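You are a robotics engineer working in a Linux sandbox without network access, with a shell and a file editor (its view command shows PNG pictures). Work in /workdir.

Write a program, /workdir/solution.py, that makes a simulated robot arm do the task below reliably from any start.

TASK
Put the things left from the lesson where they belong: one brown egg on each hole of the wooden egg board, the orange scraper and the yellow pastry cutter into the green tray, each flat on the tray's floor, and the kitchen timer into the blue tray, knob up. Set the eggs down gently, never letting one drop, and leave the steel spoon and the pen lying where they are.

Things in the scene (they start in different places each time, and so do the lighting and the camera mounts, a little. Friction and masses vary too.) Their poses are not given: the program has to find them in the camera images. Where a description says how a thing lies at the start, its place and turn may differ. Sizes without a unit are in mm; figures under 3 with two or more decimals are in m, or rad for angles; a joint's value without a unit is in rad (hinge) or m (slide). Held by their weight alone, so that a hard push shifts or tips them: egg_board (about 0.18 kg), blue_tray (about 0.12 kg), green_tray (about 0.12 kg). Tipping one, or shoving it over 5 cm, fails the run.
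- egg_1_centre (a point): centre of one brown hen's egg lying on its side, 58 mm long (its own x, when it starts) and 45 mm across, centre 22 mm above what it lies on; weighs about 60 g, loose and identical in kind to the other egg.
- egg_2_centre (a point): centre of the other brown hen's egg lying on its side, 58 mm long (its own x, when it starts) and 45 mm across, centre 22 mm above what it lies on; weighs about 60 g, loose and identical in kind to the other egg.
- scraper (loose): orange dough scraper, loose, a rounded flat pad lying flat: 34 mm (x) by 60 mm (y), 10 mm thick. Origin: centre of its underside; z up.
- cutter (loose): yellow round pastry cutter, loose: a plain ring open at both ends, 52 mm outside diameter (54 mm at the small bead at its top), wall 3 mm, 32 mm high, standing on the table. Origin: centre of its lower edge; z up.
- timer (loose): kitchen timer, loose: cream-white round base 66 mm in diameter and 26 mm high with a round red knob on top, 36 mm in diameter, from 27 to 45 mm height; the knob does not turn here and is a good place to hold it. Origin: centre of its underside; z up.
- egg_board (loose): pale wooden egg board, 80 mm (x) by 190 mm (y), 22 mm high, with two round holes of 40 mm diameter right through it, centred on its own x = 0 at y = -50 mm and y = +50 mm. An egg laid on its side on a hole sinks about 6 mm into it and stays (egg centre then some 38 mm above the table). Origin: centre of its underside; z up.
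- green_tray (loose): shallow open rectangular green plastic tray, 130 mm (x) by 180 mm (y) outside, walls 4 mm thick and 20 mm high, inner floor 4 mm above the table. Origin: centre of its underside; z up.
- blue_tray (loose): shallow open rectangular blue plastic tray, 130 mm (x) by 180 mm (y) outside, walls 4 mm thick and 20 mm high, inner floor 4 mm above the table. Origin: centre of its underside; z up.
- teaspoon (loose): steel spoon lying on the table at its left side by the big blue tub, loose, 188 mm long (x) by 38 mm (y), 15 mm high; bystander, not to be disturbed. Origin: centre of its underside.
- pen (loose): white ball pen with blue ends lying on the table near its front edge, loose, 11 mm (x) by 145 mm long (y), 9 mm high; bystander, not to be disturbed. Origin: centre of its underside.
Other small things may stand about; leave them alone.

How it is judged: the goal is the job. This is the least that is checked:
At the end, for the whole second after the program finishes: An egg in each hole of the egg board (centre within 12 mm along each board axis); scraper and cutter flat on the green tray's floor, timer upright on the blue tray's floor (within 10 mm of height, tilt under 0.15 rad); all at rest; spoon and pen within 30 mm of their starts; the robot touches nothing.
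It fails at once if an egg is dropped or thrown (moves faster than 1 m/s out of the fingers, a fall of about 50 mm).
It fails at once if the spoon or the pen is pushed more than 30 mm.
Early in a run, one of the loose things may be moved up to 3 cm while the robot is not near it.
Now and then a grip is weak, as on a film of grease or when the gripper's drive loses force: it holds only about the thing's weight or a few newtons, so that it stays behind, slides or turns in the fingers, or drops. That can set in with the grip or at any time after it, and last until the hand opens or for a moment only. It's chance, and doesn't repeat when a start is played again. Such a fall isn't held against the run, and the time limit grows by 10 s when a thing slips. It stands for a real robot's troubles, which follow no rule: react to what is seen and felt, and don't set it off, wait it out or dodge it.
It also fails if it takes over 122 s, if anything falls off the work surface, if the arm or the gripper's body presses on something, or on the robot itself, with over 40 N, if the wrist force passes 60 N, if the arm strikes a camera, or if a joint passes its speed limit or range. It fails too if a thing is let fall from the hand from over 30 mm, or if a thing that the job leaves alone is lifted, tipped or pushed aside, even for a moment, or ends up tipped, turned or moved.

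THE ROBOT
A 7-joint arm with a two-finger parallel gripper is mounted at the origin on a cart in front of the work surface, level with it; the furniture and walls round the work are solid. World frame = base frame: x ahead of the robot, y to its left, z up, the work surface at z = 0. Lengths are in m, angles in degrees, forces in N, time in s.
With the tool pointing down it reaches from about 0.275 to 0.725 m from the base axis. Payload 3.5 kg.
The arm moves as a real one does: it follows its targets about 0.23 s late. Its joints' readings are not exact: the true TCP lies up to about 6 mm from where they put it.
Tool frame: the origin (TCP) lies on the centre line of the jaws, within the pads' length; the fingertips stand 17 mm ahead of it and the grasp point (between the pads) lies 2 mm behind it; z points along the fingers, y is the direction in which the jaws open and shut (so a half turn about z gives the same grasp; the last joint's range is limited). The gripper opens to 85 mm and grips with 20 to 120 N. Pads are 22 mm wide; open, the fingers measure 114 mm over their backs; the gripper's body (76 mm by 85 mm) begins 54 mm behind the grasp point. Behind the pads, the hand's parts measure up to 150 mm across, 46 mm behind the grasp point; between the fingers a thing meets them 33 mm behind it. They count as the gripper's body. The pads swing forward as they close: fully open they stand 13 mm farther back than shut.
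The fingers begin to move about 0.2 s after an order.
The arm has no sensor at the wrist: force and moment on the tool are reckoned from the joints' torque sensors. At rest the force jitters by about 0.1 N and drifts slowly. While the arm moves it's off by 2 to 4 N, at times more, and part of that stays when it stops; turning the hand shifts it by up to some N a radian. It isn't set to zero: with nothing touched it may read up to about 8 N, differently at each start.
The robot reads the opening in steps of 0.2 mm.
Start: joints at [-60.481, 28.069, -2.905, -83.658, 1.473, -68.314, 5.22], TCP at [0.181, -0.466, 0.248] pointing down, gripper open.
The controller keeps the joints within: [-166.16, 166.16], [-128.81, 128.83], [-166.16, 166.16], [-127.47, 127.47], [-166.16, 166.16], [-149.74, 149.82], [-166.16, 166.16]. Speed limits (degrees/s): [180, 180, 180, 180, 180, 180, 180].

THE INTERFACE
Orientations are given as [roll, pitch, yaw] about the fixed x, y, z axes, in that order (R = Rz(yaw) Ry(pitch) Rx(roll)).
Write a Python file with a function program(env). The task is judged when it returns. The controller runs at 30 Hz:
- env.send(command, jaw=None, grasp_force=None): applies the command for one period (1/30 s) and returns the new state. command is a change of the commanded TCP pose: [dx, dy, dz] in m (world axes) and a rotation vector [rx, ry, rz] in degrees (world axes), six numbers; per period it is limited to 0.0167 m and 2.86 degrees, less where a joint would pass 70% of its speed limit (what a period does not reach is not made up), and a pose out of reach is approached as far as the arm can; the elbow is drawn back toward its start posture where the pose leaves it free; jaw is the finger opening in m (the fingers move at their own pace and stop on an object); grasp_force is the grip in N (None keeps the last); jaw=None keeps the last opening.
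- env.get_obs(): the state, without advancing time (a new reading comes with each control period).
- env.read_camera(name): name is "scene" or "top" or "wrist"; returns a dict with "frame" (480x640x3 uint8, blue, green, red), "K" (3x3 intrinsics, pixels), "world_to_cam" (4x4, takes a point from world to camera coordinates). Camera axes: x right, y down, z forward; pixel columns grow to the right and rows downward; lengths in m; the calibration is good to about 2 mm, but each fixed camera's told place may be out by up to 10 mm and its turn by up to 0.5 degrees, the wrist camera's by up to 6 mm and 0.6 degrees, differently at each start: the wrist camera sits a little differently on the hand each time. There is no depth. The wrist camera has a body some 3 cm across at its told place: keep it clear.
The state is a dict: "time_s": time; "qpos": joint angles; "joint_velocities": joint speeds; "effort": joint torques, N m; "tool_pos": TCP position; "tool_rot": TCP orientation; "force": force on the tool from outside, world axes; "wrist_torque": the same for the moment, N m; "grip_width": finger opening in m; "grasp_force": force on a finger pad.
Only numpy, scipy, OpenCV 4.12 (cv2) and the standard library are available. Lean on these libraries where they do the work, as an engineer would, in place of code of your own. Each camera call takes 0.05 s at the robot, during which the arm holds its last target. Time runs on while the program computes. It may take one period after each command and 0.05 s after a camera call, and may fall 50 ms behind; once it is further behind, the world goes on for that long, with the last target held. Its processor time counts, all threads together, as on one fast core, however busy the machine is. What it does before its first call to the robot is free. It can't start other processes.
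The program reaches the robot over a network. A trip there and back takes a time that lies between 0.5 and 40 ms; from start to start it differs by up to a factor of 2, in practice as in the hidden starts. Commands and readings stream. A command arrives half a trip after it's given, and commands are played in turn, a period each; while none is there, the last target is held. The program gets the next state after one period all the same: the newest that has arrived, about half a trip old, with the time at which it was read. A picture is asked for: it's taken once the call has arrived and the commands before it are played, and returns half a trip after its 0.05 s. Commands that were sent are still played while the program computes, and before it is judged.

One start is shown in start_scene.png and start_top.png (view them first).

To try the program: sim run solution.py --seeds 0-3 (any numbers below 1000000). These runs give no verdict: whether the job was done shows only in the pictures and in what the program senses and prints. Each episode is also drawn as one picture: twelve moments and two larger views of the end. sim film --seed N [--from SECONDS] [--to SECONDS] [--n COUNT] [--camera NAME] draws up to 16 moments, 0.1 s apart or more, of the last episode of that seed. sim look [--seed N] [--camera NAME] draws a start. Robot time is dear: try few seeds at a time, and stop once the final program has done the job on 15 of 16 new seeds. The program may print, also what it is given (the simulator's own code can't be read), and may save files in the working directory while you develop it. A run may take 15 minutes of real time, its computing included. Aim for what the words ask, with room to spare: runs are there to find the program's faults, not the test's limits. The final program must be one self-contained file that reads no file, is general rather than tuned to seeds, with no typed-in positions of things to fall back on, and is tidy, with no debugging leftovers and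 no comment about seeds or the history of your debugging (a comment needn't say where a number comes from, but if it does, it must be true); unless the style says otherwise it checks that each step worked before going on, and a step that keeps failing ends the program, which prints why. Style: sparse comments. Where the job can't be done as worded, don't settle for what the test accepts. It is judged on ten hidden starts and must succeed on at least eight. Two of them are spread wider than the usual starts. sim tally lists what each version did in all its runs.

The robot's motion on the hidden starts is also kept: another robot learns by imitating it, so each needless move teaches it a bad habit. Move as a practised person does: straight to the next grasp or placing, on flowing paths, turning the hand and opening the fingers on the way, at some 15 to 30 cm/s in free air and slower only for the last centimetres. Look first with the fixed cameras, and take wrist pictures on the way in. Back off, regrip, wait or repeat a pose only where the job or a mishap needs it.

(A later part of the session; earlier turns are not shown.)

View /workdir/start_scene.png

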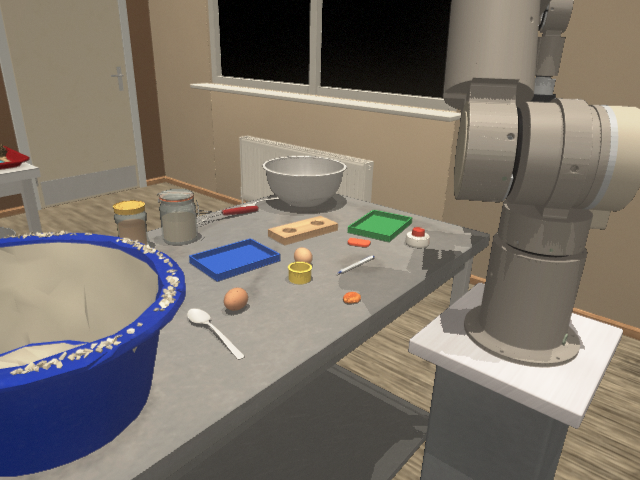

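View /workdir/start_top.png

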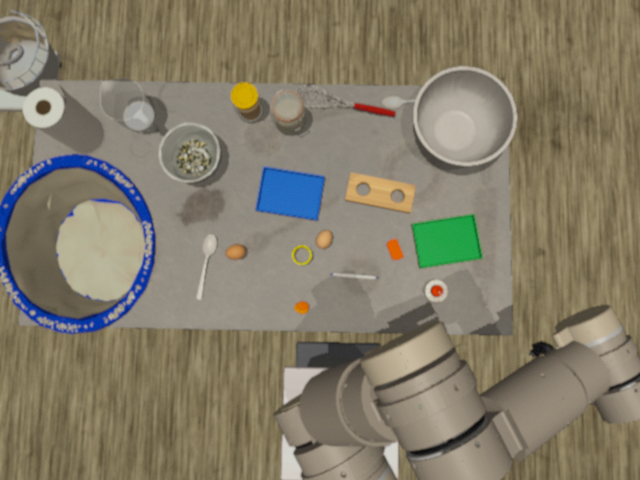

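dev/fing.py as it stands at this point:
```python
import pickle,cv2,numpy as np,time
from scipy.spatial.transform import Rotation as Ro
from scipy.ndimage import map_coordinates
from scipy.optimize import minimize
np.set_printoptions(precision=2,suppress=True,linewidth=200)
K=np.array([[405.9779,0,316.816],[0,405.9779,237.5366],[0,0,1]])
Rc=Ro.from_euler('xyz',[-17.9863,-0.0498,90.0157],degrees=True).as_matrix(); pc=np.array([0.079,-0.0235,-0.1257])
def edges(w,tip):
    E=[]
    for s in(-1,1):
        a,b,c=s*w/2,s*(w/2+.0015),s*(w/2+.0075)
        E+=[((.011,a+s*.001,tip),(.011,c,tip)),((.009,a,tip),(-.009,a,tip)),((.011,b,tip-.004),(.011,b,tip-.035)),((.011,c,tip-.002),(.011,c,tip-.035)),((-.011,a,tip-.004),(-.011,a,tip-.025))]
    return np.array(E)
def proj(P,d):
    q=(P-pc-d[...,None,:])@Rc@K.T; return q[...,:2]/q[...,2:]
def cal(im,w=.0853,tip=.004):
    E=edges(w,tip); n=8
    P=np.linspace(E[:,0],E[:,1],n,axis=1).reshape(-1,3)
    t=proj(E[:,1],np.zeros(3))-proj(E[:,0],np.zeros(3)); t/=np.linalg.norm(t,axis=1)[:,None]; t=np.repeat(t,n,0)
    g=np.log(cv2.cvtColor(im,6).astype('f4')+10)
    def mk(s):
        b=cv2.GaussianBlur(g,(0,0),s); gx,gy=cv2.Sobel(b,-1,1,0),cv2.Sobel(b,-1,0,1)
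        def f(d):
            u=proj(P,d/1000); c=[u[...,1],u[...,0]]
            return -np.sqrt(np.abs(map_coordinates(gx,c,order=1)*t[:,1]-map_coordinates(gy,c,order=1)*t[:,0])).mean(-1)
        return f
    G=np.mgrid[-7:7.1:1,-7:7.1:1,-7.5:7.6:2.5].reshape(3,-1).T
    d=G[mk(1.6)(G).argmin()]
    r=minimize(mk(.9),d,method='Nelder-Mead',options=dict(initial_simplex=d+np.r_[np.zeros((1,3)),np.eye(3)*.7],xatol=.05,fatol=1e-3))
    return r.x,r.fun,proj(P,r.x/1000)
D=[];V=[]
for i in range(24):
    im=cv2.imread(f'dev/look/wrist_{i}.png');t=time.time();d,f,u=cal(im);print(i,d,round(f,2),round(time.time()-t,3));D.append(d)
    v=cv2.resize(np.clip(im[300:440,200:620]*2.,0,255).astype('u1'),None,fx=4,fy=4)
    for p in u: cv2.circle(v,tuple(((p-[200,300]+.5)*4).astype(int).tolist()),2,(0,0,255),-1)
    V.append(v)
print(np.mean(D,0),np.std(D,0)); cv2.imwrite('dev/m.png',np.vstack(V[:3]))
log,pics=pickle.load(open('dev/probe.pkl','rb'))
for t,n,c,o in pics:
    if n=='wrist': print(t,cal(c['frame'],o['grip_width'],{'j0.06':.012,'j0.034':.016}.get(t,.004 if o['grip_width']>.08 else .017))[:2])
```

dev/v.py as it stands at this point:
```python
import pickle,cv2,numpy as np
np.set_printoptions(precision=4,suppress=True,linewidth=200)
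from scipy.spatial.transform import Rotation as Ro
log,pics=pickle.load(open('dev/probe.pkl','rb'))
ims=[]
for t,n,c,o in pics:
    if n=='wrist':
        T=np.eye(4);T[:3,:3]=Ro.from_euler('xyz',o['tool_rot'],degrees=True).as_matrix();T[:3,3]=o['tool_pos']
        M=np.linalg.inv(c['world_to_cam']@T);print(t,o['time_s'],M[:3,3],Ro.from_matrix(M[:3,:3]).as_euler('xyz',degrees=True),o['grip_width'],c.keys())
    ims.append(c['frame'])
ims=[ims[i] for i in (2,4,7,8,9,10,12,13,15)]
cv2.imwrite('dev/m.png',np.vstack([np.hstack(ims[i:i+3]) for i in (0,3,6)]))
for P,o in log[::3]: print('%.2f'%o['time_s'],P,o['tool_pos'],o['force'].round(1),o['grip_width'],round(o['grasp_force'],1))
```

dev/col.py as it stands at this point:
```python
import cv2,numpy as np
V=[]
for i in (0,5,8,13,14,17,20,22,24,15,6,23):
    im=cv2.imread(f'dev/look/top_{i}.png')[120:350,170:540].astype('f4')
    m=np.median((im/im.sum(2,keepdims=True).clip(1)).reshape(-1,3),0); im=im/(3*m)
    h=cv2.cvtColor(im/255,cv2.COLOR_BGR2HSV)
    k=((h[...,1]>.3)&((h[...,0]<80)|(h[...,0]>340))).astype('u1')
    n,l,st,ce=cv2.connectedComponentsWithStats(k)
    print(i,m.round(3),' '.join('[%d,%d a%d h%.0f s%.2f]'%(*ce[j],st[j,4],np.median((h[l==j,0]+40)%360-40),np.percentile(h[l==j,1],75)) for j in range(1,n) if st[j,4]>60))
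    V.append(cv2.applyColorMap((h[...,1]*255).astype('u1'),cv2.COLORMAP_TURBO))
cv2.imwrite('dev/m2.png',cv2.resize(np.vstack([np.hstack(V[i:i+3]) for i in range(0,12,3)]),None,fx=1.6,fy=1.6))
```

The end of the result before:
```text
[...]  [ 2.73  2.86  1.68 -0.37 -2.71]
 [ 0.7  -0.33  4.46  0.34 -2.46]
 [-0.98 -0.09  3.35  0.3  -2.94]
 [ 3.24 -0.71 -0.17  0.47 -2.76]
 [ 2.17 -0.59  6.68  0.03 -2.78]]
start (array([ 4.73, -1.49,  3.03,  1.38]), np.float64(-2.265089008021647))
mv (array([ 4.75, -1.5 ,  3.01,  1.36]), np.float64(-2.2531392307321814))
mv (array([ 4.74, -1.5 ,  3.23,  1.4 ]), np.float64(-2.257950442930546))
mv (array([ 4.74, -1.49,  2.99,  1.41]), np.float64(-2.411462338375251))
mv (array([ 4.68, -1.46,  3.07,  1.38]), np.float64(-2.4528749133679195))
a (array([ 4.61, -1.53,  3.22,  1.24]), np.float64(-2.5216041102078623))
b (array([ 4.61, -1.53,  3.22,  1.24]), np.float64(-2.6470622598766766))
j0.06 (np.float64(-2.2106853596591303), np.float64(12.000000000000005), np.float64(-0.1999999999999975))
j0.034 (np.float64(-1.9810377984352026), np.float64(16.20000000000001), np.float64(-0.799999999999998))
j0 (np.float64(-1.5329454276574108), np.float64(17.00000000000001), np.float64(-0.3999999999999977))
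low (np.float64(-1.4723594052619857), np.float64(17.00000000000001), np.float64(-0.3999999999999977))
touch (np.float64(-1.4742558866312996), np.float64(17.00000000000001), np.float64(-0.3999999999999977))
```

```bash
cd /workdir; cat > solution.py <<'E'
"""Tidy up after the lesson: eggs onto the board, scraper and cutter into the green tray, timer into the blue.

The top camera finds everything, the wrist camera refines each pose on the way in, and placings end on touch.
Poses are (x, y, z, yaw) in m and rad, in the frame that the joint readings give.
"""
import itertools
from dataclasses import dataclass

import cv2
import numpy as np
from scipy.ndimage import map_coordinates
from scipy.optimize import least_squares, minimize
from scipy.signal.windows import tukey
from scipy.spatial.transform import Rotation

cv2.setNumThreads(1)

DT = 1 / 30
SPEED, CLIMB_SPEED, TURN_SPEED = 0.28, 0.18, 1.25
ARM_DELAY, ARM_TIME_CONSTANT = 0.13, 0.11
MIN_REACH, MAX_REACH = 0.275, 0.725
MAX_WRIST_TURN = np.radians(130)
LOOK_HEIGHT = 0.115
JAW_MARGIN = 0.017
GRIP_FORCE = 20
TALL_HEIGHT = 0.11
MAX_TRIES = 4


class Mishap(Exception):
    """A step did not work."""


# ---------------------------------------------------------------- shapes

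def ring(radius, z, n=32):
    a = np.linspace(0, 2 * np.pi, n, endpoint=False)
    return np.c_[radius * np.cos(a), radius * np.sin(a), np.full(n, z)]


def rounded_rect(width, length, corner, z):
    points = ring(corner, z, 24) @ rot_z(np.pi / 24)
    return points + np.sign(points) * [width / 2 - corner, length / 2 - corner, 0]


def rot_z(angle):
    c, s = np.cos(angle), np.sin(angle)
    return np.array([[c, -s, 0], [s, c, 0], [0, 0, 1]])


def posed(points, pose):
    return np.asarray(points) @ rot_z(pose[3]).T + pose[:3]


def wrap(angle, period=2 * np.pi):
    return (angle + period / 2) % period - period / 2


def apart(a, b):
    return np.hypot(a[0] - b[0], a[1] - b[1])


def azimuth(p):
    return np.arctan2(p[1], p[0])


def box_distance(points, centre, half):
    d = np.abs(points[:, :2] - centre) - half
    return (np.linalg.norm(d.clip(0), axis=1) + d.max(1).clip(None, 0)).min(initial=1)


def tip_lead(opening):
    """How far the fingertips stand ahead of the TCP."""
    return np.interp(opening, [0, 0.034, 0.047, 0.06, 0.073, 0.0853], [0.017, 0.016, 0.0145, 0.012, 0.0085, 0.004])


@dataclass(eq=False)
class Kind:
    name: str
    shape: np.ndarray        # points whose hull is the coloured part, long side along x
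    tint: tuple              # blue, green, red weights that pick its colour out
    colours: list            # (hue from, hue to, least saturation), tried in turn
    saturation: tuple
    size: tuple
    height_error: float      # of the height that its size in a wrist picture gives
    grip_width: float = 0
    tip_height: float = 0    # of the fingertips above its underside
    round: bool = False


WARM = (-1, 0, 1)
EGG = Kind(
    "egg",
    np.vstack([ring(np.cos(a), np.sin(a)) for a in np.linspace(-1.5, 1.5, 17)]) * [0.029, 0.0225, 0.0225]
    + [0, 0, 0.0222],
    WARM, [(0, 55, 0.22), (0, 55, 0.33), (0, 33, 0.25), (0, 29, 0.25), (0, 26, 0.25), (0, 50, 0.47)],
    (0.28, 0.7), (0.058, 0.045, 0.045), 0.003, 0.045, 0.012)
SCRAPER = Kind(
    "scraper", np.vstack([rounded_rect(0.06, 0.034, 0.008, z) for z in (0.001, 0.009)]),
    WARM, [(0, 45, 0.45), (0, 42, 0.62)], (0.62, 1), (0.06, 0.034, 0.01), 0.002, 0.034, 0.0025)
CUTTER = Kind(
    "cutter", np.vstack([ring(0.026, 0), ring(0.027, 0.029), ring(0.027, 0.032)]),
    (-1, 0.5, 0.5), [(42, 85, 0.3), (42, 85, 0.42), (44, 85, 0.55)],
    (0.42, 1), (0.054, 0.054, 0.032), 0.0015, 0.053, 0.016, True)
TIMER = Kind(
    "timer", np.vstack([ring(0.018, 0.027), ring(0.018, 0.045)]),
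    (0, -1, 1), [(-25, 21, 0.4), (-25, 12, 0.55)], (0.55, 1), (0.066, 0.066, 0.045), 0.002, 0.036, 0.0305, True)
BOARD = Kind(
    "egg board", np.vstack([rounded_rect(0.19, 0.08, 0.001, z) for z in (0, 0.022)]),
    (-1, 0.5, 0.5), [(10, 85, 0.19), (10, 85, 0.27), (10, 85, 0.36)], (0.22, 0.65), (0.19, 0.08, 0.022), 0.0012)
TRAY = np.vstack([rounded_rect(0.18, 0.13, 0.001, z) for z in (0, 0.02)])
GREEN_TRAY = Kind("green tray", TRAY, (0, 1, -1), [(95, 175, 0.35)], (0.4, 1), (0.18, 0.13, 0.02), 0.0012)
BLUE_TRAY = Kind("blue tray", TRAY, (1, 0, -1), [(190, 250, 0.35)], (0.4, 1), (0.18, 0.13, 0.02), 0.0012)
HOME = {EGG: BOARD, SCRAPER: GREEN_TRAY, CUTTER: GREEN_TRAY, TIMER: BLUE_TRAY}
SLOTS = {
    BOARD: [(-0.05, 0, 0.016), (0.05, 0, 0.016)],
    GREEN_TRAY: [(-0.038, 0, 0.004), (0.038, 0, 0.004)],
    BLUE_TRAY: [(0, 0, 0.004)],
}


@dataclass(eq=False)
class Thing:
    kind: Kind
    pose: np.ndarray = None
    refined: bool = False    # measured by the wrist camera
    slot: int = None         # set once it is where it belongs
    failures: int = 0

    def outline(self):
        length, width, _ = self.kind.size
        if self.kind in SLOTS:
            corners = np.array([[1, 1, 0], [1, -1, 0], [-1, -1, 0], [-1, 1, 0]]) * [length / 2, width / 2, 0]
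            return posed(np.linspace(corners, np.roll(corners, 1, 0), 16).reshape(-1, 3), self.pose)
        return posed(rounded_rect(length, width, width / (4 if self.kind is SCRAPER else 2), 0), self.pose)


@dataclass
class Sighting:
    pose: np.ndarray
    misfit: float
    height_error: float


# ---------------------------------------------------------------- vision

class View:
    """One picture, white-balanced on the grey table."""

    def __init__(self, shot):
        self.K, self.world_to_cam = shot["K"], shot["world_to_cam"]
        self.centre = np.linalg.inv(self.world_to_cam)[:3, 3]
        sample = shot["frame"][100:330:5, 100:540:5].reshape(-1, 3).astype(float)
        peak = sample.max(1)
        grey = sample[(peak > 50) & (peak < 250) & (np.ptp(sample, axis=1) < 0.3 * peak)]
        white = np.median(grey / grey.mean(1, keepdims=True), axis=0) if len(grey) > 50 else np.ones(3)
        self.image = cv2.transform(shot["frame"].astype(np.float32), np.diag(1 / (255 * white)))
        self.hue, self.sat, self.value = cv2.split(cv2.cvtColor(self.image, cv2.COLOR_BGR2HSV))
        self.hue[self.hue > 320] -= 360
        self.hidden = np.ones(self.hue.shape, np.uint8)
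        self.hidden[4:-4, 4:-4] = 0

    def project(self, points):
        q = (points @ self.world_to_cam[:3, :3].T + self.world_to_cam[:3, 3]) @ self.K.T
        return q[:, :2] / q[:, 2:].clip(0.01)

    def on_plane(self, pixels, z):
        rays = np.c_[pixels, np.ones(len(pixels))] @ np.linalg.inv(self.K).T @ self.world_to_cam[:3, :3]
        return self.centre + rays * (z - self.centre[2]) / rays[:, 2:]

    def silhouette(self, points):
        pixels = self.project(points)
        return pixels[cv2.convexHull(pixels.astype(np.float32), returnPoints=False)[:, 0]]

    def paint(self, mask, points, margin=0):
        polygon = self.silhouette(points).round().astype(np.int32)
        cv2.fillConvexPoly(mask, polygon, 1)
        cv2.polylines(mask, [polygon], True, 1, 2 * margin + 1)
        return mask

    def coloured(self, colour):
        low, high, saturation = colour
        return (self.hue > low) & (self.hue < high) & (self.sat > saturation) & (self.sat * self.value > 0.055)

    def edge_points(self, contour, tint):
        """Visible points of a blob's border, moved onto the steepest change of colour."""
        picks = np.arange(0, len(contour), max(1, len(contour) // 120))
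        picks = picks[self.hidden[contour[picks, 1], contour[picks, 0]] == 0]
        tangent = contour[(picks + 3) % len(contour)] - contour[picks - 3]
        normal = tangent[:, ::-1] * [-1, 1] / np.linalg.norm(tangent, axis=1, keepdims=True).clip(1)
        steps = np.arange(-3, 3.1, 0.5)
        lines = (contour[picks, None] + normal[:, None] * steps[:, None]).astype(np.float32)
        if not len(lines):
            return np.zeros((0, 2))
        fall = (-np.diff(cv2.remap(self.image, lines, None, cv2.INTER_LINEAR) @ tint)).clip(1e-4) ** 2
        return contour[picks] + normal * (fall @ (steps[1:] - 0.25) / fall.sum(1))[:, None]

    def border_distance(self, pixels, points):
        hull = self.silhouette(points)
        normals = (np.roll(hull, -1, 0) - hull)[:, ::-1] * [1, -1]
        normals /= np.linalg.norm(normals, axis=1, keepdims=True).clip(1e-9)
        return (pixels @ normals.T - (hull * normals).sum(1)).max(1)

    def fit(self, kind, pixels, guess, height_slack):
        """The pose whose silhouette runs through the given edge pixels."""
        slack = np.array([0.02, 0.02, height_slack, 0.3])

        def residuals(x):
            return np.r_[self.border_distance(pixels, posed(kind.shape, guess + x * slack)), x]

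        options = dict(max_nfev=12, ftol=1e-3, xtol=1e-3)
        rough = least_squares(residuals, np.zeros(4), loss="soft_l1", f_scale=2, **options)
        fine = least_squares(residuals, rough.x, loss="cauchy", f_scale=1.5, **options)
        spread = np.sqrt(np.linalg.inv(fine.jac.T @ fine.jac + 0.01 * np.eye(4))[2, 2]) * height_slack
        misfit = np.abs(fine.fun[:-4]).clip(0, 5).mean()
        return Sighting(guess + fine.x * slack, misfit, np.hypot(kind.height_error, 2 * spread) * max(1, 2 * misfit))

    def blobs(self, kind, colour, z, least_share):
        """Edge pixels and rough pose of each patch with the right colour and size."""
        mask = self.coloured(colour).astype(np.uint8)
        contours, tree = cv2.findContours(mask, cv2.RETR_CCOMP, cv2.CHAIN_APPROX_NONE)
        for i, contour in enumerate(contours):
            if len(contour) < 20 or tree[0, i, 3] >= 0:
                continue
            hull = cv2.convexHull(contour)
            m = cv2.moments((self.on_plane(hull[:, 0], z + kind.shape[:, 2].mean())[:, :2] * 1000).astype(np.float32))
            if m["m00"] < 100:
                continue
            yaw = np.arctan2(2 * m["mu11"], m["mu20"] - m["mu02"]) / 2
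            pose = np.array([m["m10"] / m["m00"] / 1000, m["m01"] / m["m00"] / 1000, z, yaw])
            expected = cv2.contourArea(self.silhouette(posed(kind.shape, pose)).astype(np.float32))
            if not least_share * expected < cv2.contourArea(hull) < 1.5 * expected:
                continue
            x, y, w, h = cv2.boundingRect(contour)
            saturation = np.percentile(self.sat[y:y + h, x:x + w][mask[y:y + h, x:x + w] > 0], 75)
            pixels = self.edge_points(contour[:, 0], kind.tint)
            if kind.saturation[0] <= saturation <= kind.saturation[1] and len(pixels) >= 20:
                yield pixels, pose

    def find_all(self, kind):
        """Things of a kind within reach in a top picture, best match first."""
        found = []
        for colour in kind.colours:
            for pixels, pose in self.blobs(kind, colour, 0, 0.55):
                known = any(apart(pose, other.pose) < 0.02 for other in found)
                if not known and MIN_REACH - 0.04 < np.hypot(*pose[:2]) < MAX_REACH + 0.07:
                    sighting = self.fit(kind, pixels, pose, 1e-4)
                    if sighting.misfit < (1.2 if kind in SLOTS else 0.7):
                        found.append(sighting)
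        return sorted(found, key=lambda sighting: sighting.misfit)

    def find_near(self, kind, guess, radius):
        """The thing nearest its expected pose in a wrist picture, or None."""
        for colour in kind.colours:
            blobs = self.blobs(kind, colour, guess[2], 0.25 if kind in SLOTS else 0.5)
            for pixels, pose in sorted(blobs, key=lambda blob: apart(blob[1], guess)):
                if apart(pose, guess) < radius + kind.size[0] / 3:
                    sighting = self.fit(kind, pixels, guess if kind in SLOTS else pose, 0.006)
                    if sighting.misfit < 1.8 and apart(sighting.pose, guess) < radius \
                            and abs(sighting.pose[2] - guess[2]) < 0.025:
                        return sighting
        return None

    def clutter(self, things):
        """Points on everything else that stands about: (low things, tall vessels)."""
        brightness = np.log(cv2.GaussianBlur(self.value, (3, 3), 0) + 0.05)
        ridges = cv2.morphologyEx(brightness, cv2.MORPH_TOPHAT, np.ones((15, 15), np.uint8))
        mask = ((ridges > 0.14) | (self.sat > 0.45)).astype(np.uint8)
        known = np.zeros_like(mask)
        for thing in things:
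            self.paint(known, np.vstack([thing.outline(), thing.outline() + [0, 0, thing.kind.size[2]]]), 2)
        low, tall = [np.zeros((0, 3))], [np.zeros((0, 3))]
        for contour in cv2.findContours(mask & ~known, cv2.RETR_LIST, cv2.CHAIN_APPROX_NONE)[0]:
            if len(contour) >= 16:
                points = self.on_plane(contour[::2, 0], 0.01)
                if min(cv2.minAreaRect(points[:, :2].astype(np.float32))[1]) > 0.065:
                    tall.append(self.on_plane(contour[::3, 0], TALL_HEIGHT))
                else:
                    low.append(points)
        return np.vstack(low), np.vstack(tall)


def tool_frame(state):
    frame = np.eye(4)
    frame[:3, :3] = Rotation.from_euler("xyz", state["tool_rot"], degrees=True).as_matrix()
    frame[:3, 3] = state["tool_pos"]
    return frame


class WristCamera:
    """The wrist camera, its seat on the hand corrected by where it sees the finger pads."""

    def __init__(self, env):
        self.env = env
        shot, state = env.read_camera("wrist"), env.get_obs()
        self.told = shot["world_to_cam"] @ tool_frame(state)
        self.correction = self.match_pads(shot, state["grip_width"])

    @staticmethod
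    def pad_edges(opening):
        edges = np.array([
            [(10.6, 1, 0), (10.6, 7, 0)], [(8, 0, 0), (-8, 0, 0)], [(-9.8, 0, -5), (-9.8, 0, -25)],
            [(10.6, 2.2, -3), (10.6, 2.2, -34)], [(10.6, 7.5, -2), (10.6, 7.5, -34)],
            [(10.6, 2.7, -34.9), (10.6, 7, -34.9)]]) / 1000 + [0, opening / 2, tip_lead(opening)]
        return np.vstack([edges, edges * [1, -1, 1]])

    def match_pads(self, shot, opening):
        def pixels(points):
            return points[..., :2] / points[..., 2:] * shot["K"][0, 0] + shot["K"][:2, 2]

        def contrast(points, gradient):
            at = np.moveaxis(pixels(points), -1, 0)[::-1]
            across = sum(map_coordinates(gradient[i], at, order=1) * normals[:, i] for i in (0, 1))
            return np.sqrt(np.abs(across)).mean((-1, -2))

        def moved(x):
            return samples @ rot_z(x[3] / 100).T + x[:3] / 1000

        edges = self.pad_edges(opening) @ self.told[:3, :3].T + self.told[:3, 3]
        samples = np.linspace(edges[:, 0], edges[:, 1], 10)
        normals = (pixels(edges[:, 1]) - pixels(edges[:, 0])) * [1, -1]
        normals /= np.linalg.norm(normals, axis=1, keepdims=True)
        grey = np.sqrt(cv2.cvtColor(shot["frame"], cv2.COLOR_BGR2GRAY).astype(np.float32))
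        coarse, fine = (np.gradient(cv2.GaussianBlur(grey, (0, 0), blur)) for blur in (1.6, 0.9))
        shifts = np.mgrid[-9:9.1, -9:9.1, -10:8.1:2].reshape(3, -1).T
        start = np.r_[shifts[contrast(samples[::2] + shifts[:, None, None] / 1000, coarse).argmax()], 0]
        best = minimize(lambda x: -contrast(moved(x), fine), start, method="Nelder-Mead",
                        options=dict(initial_simplex=start + 0.7 * np.eye(5, 4), xatol=0.05, fatol=1e-3)).x
        correction = np.eye(4)
        correction[:3, :3], correction[:3, 3] = rot_z(best[3] / 100), best[:3] / 1000
        return correction

    def look(self):
        shot = self.env.read_camera("wrist")
        tool = np.linalg.inv(shot["world_to_cam"]) @ self.told
        view = View(dict(shot, world_to_cam=self.correction @ shot["world_to_cam"]))
        opening = self.env.get_obs()["grip_width"]
        y, tip = opening / 2, tip_lead(opening)
        parts = [
            [(0.011, y, tip), (0.011, y + 0.008, tip), (0.011, y, tip - 0.04), (0.011, y + 0.008, tip - 0.04)],
            [(0.008, y + 0.003, tip - 0.004), (0.008, y + 0.014, tip - 0.004), (0.012, y + 0.019, tip - 0.042),
             (0.012, y, tip - 0.042)],
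            [(0.018, y - 0.003, tip - 0.042), (0.018, y + 0.034, tip - 0.046), (0.02, 0.008, -0.075),
             (0.02, 0.07, -0.075)]]
        for part, side in itertools.product(np.array(parts), (1, -1)):
            corners = np.vstack([part * [1, side, 1], part * [-1, side, 1]])
            view.paint(view.hidden, corners @ tool[:3, :3].T + tool[:3, 3], 5)
        return view, np.r_[tool[:3, 3], azimuth(tool[:3, 0])]


# ---------------------------------------------------------------- motion

class Arm:
    """Streams the sum of overlapping smooth strokes, so that paths flow and can be corrected under way."""

    def __init__(self, env):
        self.env = env
        self.state = env.get_obs()
        self.target = np.r_[self.state["tool_pos"], np.radians(self.state["tool_rot"][2])]
        self.steps = np.zeros((0, 4))
        self.jaw = None
        self.times, self.travel = [self.state["time_s"]], [np.zeros(3)]
        self.followed = np.zeros(3)
        self.samples = 0
        self.forces = [self.state["force"][2]]

    @property
    def goal(self):
        return self.target + self.steps.sum(0)

    @property
    def time_left(self):
        return len(self.steps) * DT

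    def stroke(self, change, duration, delay=0, ramp=0.45):
        first, count = max(0, round(delay / DT)), max(1, round(duration / DT))
        profile = tukey(count + 2, min(1, 2 * ramp / (count * DT)))[1:-1]
        self.steps = np.pad(self.steps, ((0, max(0, first + count - len(self.steps))), (0, 0)))
        self.steps[first:first + count] += np.outer(profile / profile.sum(), change)
        return (first + count) * DT

    def glide(self, xy, yaw, delay=0):
        """Adds a level stroke and returns the time until it ends."""
        xy = np.asarray(xy[:2]) * min(1, (MAX_REACH + 0.01) / np.hypot(*xy[:2]))
        change = np.r_[xy - self.goal[:2], 0, yaw - self.goal[3]]
        cruise = max(np.hypot(*change[:2]) / SPEED, abs(change[3]) / TURN_SPEED)
        return self.stroke(change, cruise + min(0.45, 0.22 + cruise), delay)

    def climb(self, z, delay=0):
        rise = z - self.goal[2]
        return self.stroke([0, 0, rise, 0], abs(rise) / CLIMB_SPEED + 0.3, delay, 0.3)

    def time_to_height(self, z):
        heights = self.target[2] + np.r_[0, self.steps[:, 2].cumsum()]
        return np.argmax(heights >= min(z, heights.max())) * DT

    def brake(self):
        speed = self.steps[0] if len(self.steps) else np.zeros(4)
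        self.steps = np.outer(np.linspace(1, 0, 7)[1:], speed)

    def stop_at_contact(self):
        """Takes back the lead that the target has over the lagging arm."""
        self.steps = np.array([[0, 0, np.clip(self.state["tool_pos"][2] - self.target[2], 0, 0.016), 0]])
        self.tick()

    def pushed(self):
        """Recent rise of the upward force on the tool."""
        return self.forces[-1] - np.median(self.forces[-14:])

    def tick(self):
        step = self.steps[0] if len(self.steps) else np.zeros(4)
        self.steps = self.steps[1:]
        self.state = self.env.send(np.r_[step[:3], 0, 0, np.degrees(step[3])], self.jaw, GRIP_FORCE)
        self.target = self.target + step
        self.forces.append(self.state["force"][2])
        self.times.append(self.state["time_s"])
        self.travel.append(self.travel[-1] + step[:3])
        self.track_target()

    def track_target(self):
        """The controller's target can't be read: infer it from how the arm follows in free air."""
        sent = np.array([np.interp(self.times[-1] - ARM_DELAY, self.times[-12:], axis)
                         for axis in np.transpose(self.travel[-12:])])
        self.followed += (sent - self.followed) * (1 - np.exp((self.times[-2] - self.times[-1]) / ARM_TIME_CONSTANT))
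        if min(self.target[2], self.state["tool_pos"][2]) > 0.075 and np.linalg.norm(self.followed) > 0.01:
            error = self.state["tool_pos"] - (self.target[:3] - self.travel[-1] + self.followed)
            lead = self.travel[-1] - self.followed
            error -= lead * (lead @ error) / (lead @ lead + 0.005 ** 2)
            self.samples += 1
            self.target[:3] += error * max(0.02, 1 / self.samples)

    def run(self, duration=None, check=None):
        for _ in range(round((self.time_left if duration is None else duration) / DT)):
            self.tick()
            if check:
                check()

    def run_guarded(self, force, below, check=None, settle=0):
        """Plays the strokes out; stops and returns True on touching something with the TCP under a height."""
        for _ in range(len(self.steps) + round(settle / DT)):
            self.run(DT, check)
            if self.pushed() > (force if self.state["tool_pos"][2] < below else 8):
                self.stop_at_contact()
                return True
        return False


# ---------------------------------------------------------------- the job

class Job:
    def __init__(self, env):
        self.env = env
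        self.camera = WristCamera(env)
        self.arm = Arm(env)
        self.homes = {kind: Thing(kind) for kind in SLOTS}
        self.items = [Thing(kind) for kind in (EGG, EGG, SCRAPER, CUTTER, TIMER)]
        self.top_errors = []
        self.table_heights = []
        self.low = self.tall = np.zeros((0, 3))

    # What is where.

    def located(self, *but):
        return [t for t in [*self.homes.values(), *self.items] if t.pose is not None and t not in but]

    def top_shift(self):
        return np.r_[np.median([(0, 0), *self.top_errors], axis=0), 0, 0]

    def table_height(self, place):
        """The table's height as the joint readings have it around a place."""
        weights = [1 / (error ** 2 + (0.008 * apart(at, place)) ** 2) for at, _, error in self.table_heights]
        return np.average([0] + [z for _, z, _ in self.table_heights], weights=[1 / 0.004 ** 2] + weights)

    def support(self, pose):
        """Height above the table of what a thing lies on."""
        for kind, home in self.homes.items():
            local = (pose[:3] - home.pose[:3]) @ rot_z(home.pose[3])
            if np.all(np.abs(local[:2]) < np.array(kind.size[:2]) / 2):
                on_top = kind is BOARD and min(apart(local, slot) for slot in SLOTS[kind]) > 0.01
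                return kind.size[2] if on_top else SLOTS[kind][0][2]
        return 0

    def survey(self):
        """Looks with the top camera for whatever has no known place."""
        view = View(self.env.read_camera("top"))
        missing = [t for t in [*self.homes.values(), *self.items] if t.pose is None]
        for kind, group in itertools.groupby(missing, key=lambda t: t.kind):
            poses = [sighting.pose + self.top_shift() for sighting in view.find_all(kind)]
            fresh = [p for p in poses if all(apart(p, t.pose) > 0.036 for t in self.located() if t.kind is kind)]
            for thing, pose in zip(group, fresh):
                thing.pose, thing.refined = pose, False
        return view

    def refine(self, thing, view, radius=0.065):
        """Updates a pose from a wrist picture; False if the thing isn't seen there."""
        def lies_on(pose):
            return 0 if thing.kind in SLOTS else self.support(pose)

        guess = np.r_[thing.pose[:2], self.table_height(thing.pose) + lies_on(thing.pose), thing.pose[3]]
        sighting = view.find_near(thing.kind, guess, radius)
        if sighting is None:
            return False
        pose = sighting.pose
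        if any(t.kind is thing.kind and t.slot is not None and apart(t.pose, pose) < 0.02 for t in self.located(thing)):
            return False
        if not thing.failures and abs(pose[2] - lies_on(pose)) < 0.01:
            self.table_heights.append((pose[:2].copy(), pose[2] - lies_on(pose), sighting.height_error))
        sight = pose[:3] + [0, 0, thing.kind.shape[:, 2].mean()] - view.centre
        pose[:3] += sight * (self.table_height(pose) + lies_on(pose) - pose[2]) / sight[2]
        if not thing.refined:
            self.learn_top_error(pose[:2] - thing.pose[:2])
        thing.pose, thing.refined = pose, True
        return True

    def learn_top_error(self, error):
        before = self.top_shift()
        self.top_errors.append(before[:2] + error)
        change = self.top_shift() - before
        self.low, self.tall = self.low + change[:3], self.tall + change[:3]
        for thing in self.located():
            if not thing.refined:
                thing.pose = thing.pose + change

    # Planning.

    def slot_place(self, item, slot):
        home = self.homes[HOME[item.kind]]
        local = np.array(SLOTS[home.kind][slot], float)
        if home.kind is not BOARD:
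            place = posed(local, home.pose)
            outward = np.sign(place @ rot_z(home.pose[3])[:, 1])
            local[1] -= outward * np.clip(np.hypot(*place[:2]) - (MAX_REACH - 0.08), 0, 0.012)
        return posed(local, home.pose)

    def free_slots(self, item):
        home = HOME[item.kind]
        return sorted(set(range(len(SLOTS[home]))) - {t.slot for t in self.items if HOME[t.kind] is home})

    def next_moves(self):
        """The (item, slot) pairs still to do, in the order that makes the shortest path."""
        todo = [t for t in self.items if t.slot is None and t.pose is not None]
        places = {(t, slot): self.slot_place(t, slot) for t in todo for slot in self.free_slots(t)}
        blocks = {(a, b) for a, b in itertools.permutations(todo, 2) if not b.kind.round
                  and self.finger_room(a.outline(), b.kind, b.pose, b.pose[3]) < 0.006}

        def length(moves):
            stops = [self.arm.goal] + [p for move in moves for p in (move[0].pose, places[move])]
            blocked = sum((late[0], early[0]) in blocks for early, late in itertools.combinations(moves, 2))
            return sum(map(apart, stops, stops[1:])) + blocked

        choices = (moves for moves in itertools.product(*[[m for m in places if m[0] is t] for t in todo])
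                   if len({(HOME[t.kind], slot) for t, slot in moves}) == len(moves))
        return min((order for moves in choices for order in itertools.permutations(moves)), key=length)

    @staticmethod
    def finger_room(points, kind, place, yaw):
        local = np.abs((points - place[:3]) @ rot_z(yaw))
        return box_distance(local, [0, (kind.grip_width + JAW_MARGIN) / 2 + 0.007], [0.011, 0.007])

    def choose_yaw(self, item, place, yaws, then=None):
        """The hand's turn that takes least turning and keeps clear of the surroundings."""
        low = np.vstack([self.low] + [t.outline() for t in self.located(item) if self.support(place) == 0
                                      or t.kind is not BOARD])
        low, tall = (p[np.linalg.norm(p[:, :2] - place[:2], axis=1) < 0.15] for p in (low, self.tall))

        def cost(yaw):
            local = (tall - place[:3]) @ rot_z(yaw)
            hand_room = min(box_distance(local, [0, 0], [0.02, 0.075]), box_distance(local, [0.08, 0.024], 0.015))
            onward = 0 if then is None or then.kind.round else wrap(then.pose[3] - yaw, np.pi)
            return ((yaw - self.arm.goal[3]) ** 2 + onward ** 2 + 0.25 * (yaw - azimuth(place)) ** 2
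                    + 300 * max(0, 0.025 - hand_room)
                    + 300 * max(0, 0.008 - self.finger_room(low, item.kind, place, yaw)))

        turns = wrap(np.asarray(yaws) - azimuth(place))
        return min(azimuth(place) + turns[np.abs(turns) < MAX_WRIST_TURN], key=cost)

    def any_yaw(self):
        return self.arm.goal[3] + np.radians(np.arange(0, 360, 10))

    def skyline(self, start, end, *but):
        """Height of the highest thing along a straight path."""
        path = np.linspace(start[:2], end[:2], 30)
        return max([0.025] + [t.pose[2] + t.kind.size[2] for t in self.located(*but)
                              if np.linalg.norm(t.outline()[:, None, :2] - path, axis=2).min() < 0.075])

    # Steps.

    def travel(self, place, yaw, height, hang, *but):
        """Plans an arc to above a place, with what is lowest hanging that far under the TCP.

        Returns the time until the hand is over the place.
        """
        arm = self.arm
        start = arm.target
        cruise = max(height, self.skyline(start, place, *but) + hang + 0.02)
        if cruise < arm.goal[2]:
            arrival = arm.glide(place, yaw)
            fall = arm.goal[2] - cruise
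            return max(arrival, arm.stroke([0, 0, -fall, 0], max(arrival, fall / CLIMB_SPEED + 0.4)) - 0.2)
        arm.climb(cruise)
        nearby = start[:2] + (place[:2] - start[:2]) * min(1, 0.02 / max(apart(place, start), 1e-6))
        return arm.glide(place, yaw, arm.time_to_height(self.skyline(start, nearby, *but) + hang) - 0.1)

    def grasp_yaw(self, item):
        return self.choose_yaw(item, item.pose, self.any_yaw() if item.kind.round else item.pose[3] + np.array([0, np.pi]))

    def pick(self, item):
        """Grips the item and returns its pose relative to the hand."""
        arm, kind = self.arm, item.kind
        lead = tip_lead(kind.grip_width)
        arrival = self.travel(item.pose, self.grasp_yaw(item), LOOK_HEIGHT, lead)
        arm.climb(max(LOOK_HEIGHT - 0.035, self.skyline(item.pose, item.pose) + lead + 0.015), arrival - 0.25)
        arm.run(arrival / 2)
        arm.jaw = kind.grip_width + JAW_MARGIN
        arm.run(arrival / 2)
        for _ in range(4):
            if not self.refine(item, self.camera.look()[0]):
                raise Mishap("it is not where it was seen")
            turn = 0 if kind.round else wrap(item.pose[3] - arm.goal[3], np.pi)
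            miss = apart(item.pose, arm.goal)
            aligned = arm.glide(item.pose, arm.goal[3] + turn)
            if miss < (0.006 if item.failures else 0.025):
                break
            arm.run(aligned)
        else:
            raise Mishap("it does not lie still")

        z = item.pose[2] + kind.tip_height + lead
        down = arm.climb(z + 0.008, aligned - 0.35)
        arm.stroke([0, 0, -0.008, 0], 0.45, down - 0.25)
        if arm.run_guarded(5, z + 0.01):
            arm.stroke([0, 0, 0.004, 0], 0.15)
            if arm.state["tool_pos"][2] > z + 0.008:
                raise Mishap("the fingers met something on the way down")
        self.close(kind)
        hand = np.r_[arm.state["tool_pos"], arm.target[3]]
        offset = (item.pose[:3] - hand[:3]) @ rot_z(hand[3])
        return np.array([offset[0], 0, offset[2], 0])

    def close(self, kind):
        arm = self.arm
        arm.jaw = 0
        widths = []
        for _ in range(round(1.2 / DT)):
            arm.tick()
            if arm.pushed() > 10 and not arm.time_left:
                arm.stroke([0, 0, 0.001, 0], 0.1)
            widths.append(arm.state["grip_width"])
            if len(widths) > 9 and np.ptp(widths[-3:]) < 0.0005:
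                break
        if abs(widths[-1] - kind.grip_width) > 0.005:
            raise Mishap(f"the fingers closed to {widths[-1] * 1000:.0f} mm")

    def place(self, item, slot, held, then):
        arm, kind, home = self.arm, item.kind, self.homes[HOME[item.kind]]

        def in_hand(hand):
            return np.r_[posed(held[:3], hand), hand[3]]

        def check_grip():
            if arm.state["grip_width"] < kind.grip_width - 0.007:
                raise Mishap("it slipped out of the fingers")
            item.pose = in_hand(np.r_[arm.state["tool_pos"], np.radians(arm.state["tool_rot"][2])])

        def hand_place():
            return self.slot_place(item, slot) - rot_z(yaw) @ held[:3]

        yaw = self.choose_yaw(item, self.slot_place(item, slot), self.any_yaw(), then)
        arrival = self.travel(hand_place(), yaw, 0.055 - held[2], -held[2], item)
        arm.climb(0.038 - held[2], arrival - 0.25)
        arm.run(arrival - 0.1, check_grip)
        view, hand = self.camera.look()
        item.pose = in_hand(hand)
        for thing in self.items:
            if thing is item or thing.slot is not None:
                outline = thing.outline()
                view.paint(view.hidden, np.vstack([outline, outline + [0, 0, thing.kind.size[2]]]), 5)
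        if not self.refine(home, view):
            print(f"The wrist camera did not make out the {home.kind.name}.")
        aligned = arm.glide(hand_place(), yaw)

        z = hand_place()[2]
        down = arm.climb(z + 0.012, aligned - 0.3)
        down = arm.stroke([0, 0, -0.009, 0], 0.45, down - 0.2, 0.2)
        arm.stroke([0, 0, -0.01, 0], 1.1, down - 0.25, 0.15)
        touched = arm.run_guarded(3, z + 0.008, check_grip, 0.2)
        self.release(kind)
        if not touched:
            raise Mishap("it did not touch down")
        if not self.settled_home(item, self.camera.look()[0]):
            raise Mishap(f"it did not come to rest in the {home.kind.name}")

    def release(self, kind):
        self.arm.jaw = max(kind.grip_width, self.arm.state["grip_width"]) + 0.012
        self.arm.run(0.35)

    def settled_home(self, item, view):
        """Marks the item as done if the picture shows it where it belongs."""
        home = self.homes[HOME[item.kind]]
        seen = self.refine(item, view, 0.03)
        slot = min(self.free_slots(item), key=lambda s: apart(self.slot_place(item, s), item.pose))
        if item.kind is EGG:
            place = self.slot_place(item, slot)
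            hole = view.paint(np.zeros_like(view.hidden), ring(0.014, 0) + place) > view.hidden
            there = apart(place, item.pose) < 0.009 and view.coloured((0, 85, 0.15))[hole].sum() > 0.9 * hole.sum()
        else:
            local = (item.outline() - home.pose[:3]) @ rot_z(home.pose[3])
            there = seen and np.all(np.abs(local[:, :2]) < np.array(home.kind.size[:2]) / 2 - 0.002)
        if there:
            item.slot = slot
        return there

    def recover(self, item):
        """Lets go, rises, and looks for the item where it was last known to be."""
        arm = self.arm
        arm.brake()
        self.release(item.kind)
        arm.climb(LOOK_HEIGHT + 0.04)
        arm.glide(item.pose, arm.goal[3], 0.3)
        arm.run()
        view = self.camera.look()[0]
        if self.refine(item, view, 0.15):
            self.settled_home(item, view)
        else:
            item.pose = None

    def search(self):
        """Surveys the table, swinging the arm out of the top camera's way while there is nothing to go on with."""
        def stuck():
            return any(t.pose is None for t in self.homes.values()) \
                or all(t.pose is None for t in self.items if t.slot is None)

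        view = self.survey()
        for side in sorted(np.radians([-65, 25]), key=lambda a: abs(a - azimuth(self.arm.goal))):
            if stuck():
                self.arm.climb(0.22)
                self.arm.glide(0.45 * rot_z(side)[:2, 0], side, 0.3)
                self.arm.run(self.arm.time_left + 0.2)
                view = self.survey()
        if stuck():
            missing = [t.kind.name for t in [*self.homes.values(), *self.items] if t.pose is None]
            raise Mishap("can't find within reach: " + ", ".join(missing))
        return view

    def run(self):
        self.low, self.tall = self.search().clutter(self.located())
        while any(t.slot is None for t in self.items):
            if any(t.pose is None for t in self.items):
                self.search()
            (item, slot), *later = self.next_moves()
            try:
                self.place(item, slot, self.pick(item), later[0][0] if later else None)
            except Mishap as mishap:
                print(f"{item.kind.name}, {self.arm.state['time_s']:.1f} s: {mishap}")
                item.failures += 1
                self.recover(item)
                if item.slot is None and item.failures >= MAX_TRIES:
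                    raise Mishap(f"{MAX_TRIES} tries with the {item.kind.name} failed") from mishap

    def withdraw(self):
        self.arm.climb(max(LOOK_HEIGHT, self.arm.goal[2]))
        self.arm.run(self.arm.time_left + 0.2)


def program(env):
    job = Job(env)
    try:
        job.run()
        print("Everything is put away.")
    except Mishap as mishap:
        print(f"Stopping: {mishap}")
    job.withdraw()
E
cat > dev/off.py <<'E'
import sys,pickle,glob,time;sys.path.insert(0,'.')
from solution import *
np.set_printoptions(precision=4,suppress=True,linewidth=200)
d=pickle.load(open(sorted(glob.glob('dev/cap_*'))[0],'rb'))
V=[];H=[]
for s in range(48):
    t=time.process_time();sh=dict(d['top'],frame=cv2.imread(f'dev/look/top_{s}.png'));v=View(sh);o='';T=[]
    for k in (EGG,SCRAPER,CUTTER,TIMER,BOARD,GREEN_TRAY,BLUE_TRAY):
        f=v.find_all(k);o+=' %s%s'%(k.name[:5],[round(float(x.misfit),2) for x in f])+('!!!' if len(f)!=1+(k is EGG) else '');T+=[Thing(k,x.pose) for x in f]
        if k is BOARD and f:H.append(np.hypot(*posed(SLOTS[k],f[0].pose)[:,:2].T).max())
    lo,ta=v.clutter(T);print(s,o,round(time.process_time()-t,2))
    im=sh['frame']
    for P,c in((lo,(0,255,255)),(ta,(0,0,255))):
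        for p in v.project(P):cv2.circle(im,(int(p[0]),int(p[1])),1,c,-1)
    V.append(im[90:360,140:540])
print(np.sort(H))
cv2.imwrite('dev/m.png',np.vstack([np.hstack(V[i:i+5]) for i in range(0,25,5)]))
log,pics=pickle.load(open('dev/probe.pkl','rb'))
class E:
    def read_camera(s,n):return s.p[2]
    def get_obs(s):return s.p[3]
e=E();e.p=pics[2];t=time.process_time();w=WristCamera(e);print(w.correction,time.process_time()-t)
v=View(pics[0][2]);T=[Thing(k,x.pose) for k in (EGG,SCRAPER,CUTTER,TIMER,BOARD,GREEN_TRAY,BLUE_TRAY) for x in v.find_all(k)]
V=[]
for th in T:
  print(th.kind.name,th.pose)
  for p in pics:
    if p[1]=='wrist':
        e.p=p;t=time.process_time();v,h=w.look();s=v.find_near(th.kind,th.pose,.06)
        if s:print('   ',p[0],s,round(time.process_time()-t,3))
        if th is T[0] and p[0] in('b','j0.06','j0.034','low'):im=p[2]['frame'].copy();im[v.hidden>0,2]=160;V.append(im)
cv2.imwrite('dev/m2.png',np.hstack(V[:3]))
E
OMP_NUM_THREADS=1 OPENBLAS_NUM_THREADS=1 python3 dev/off.py
```

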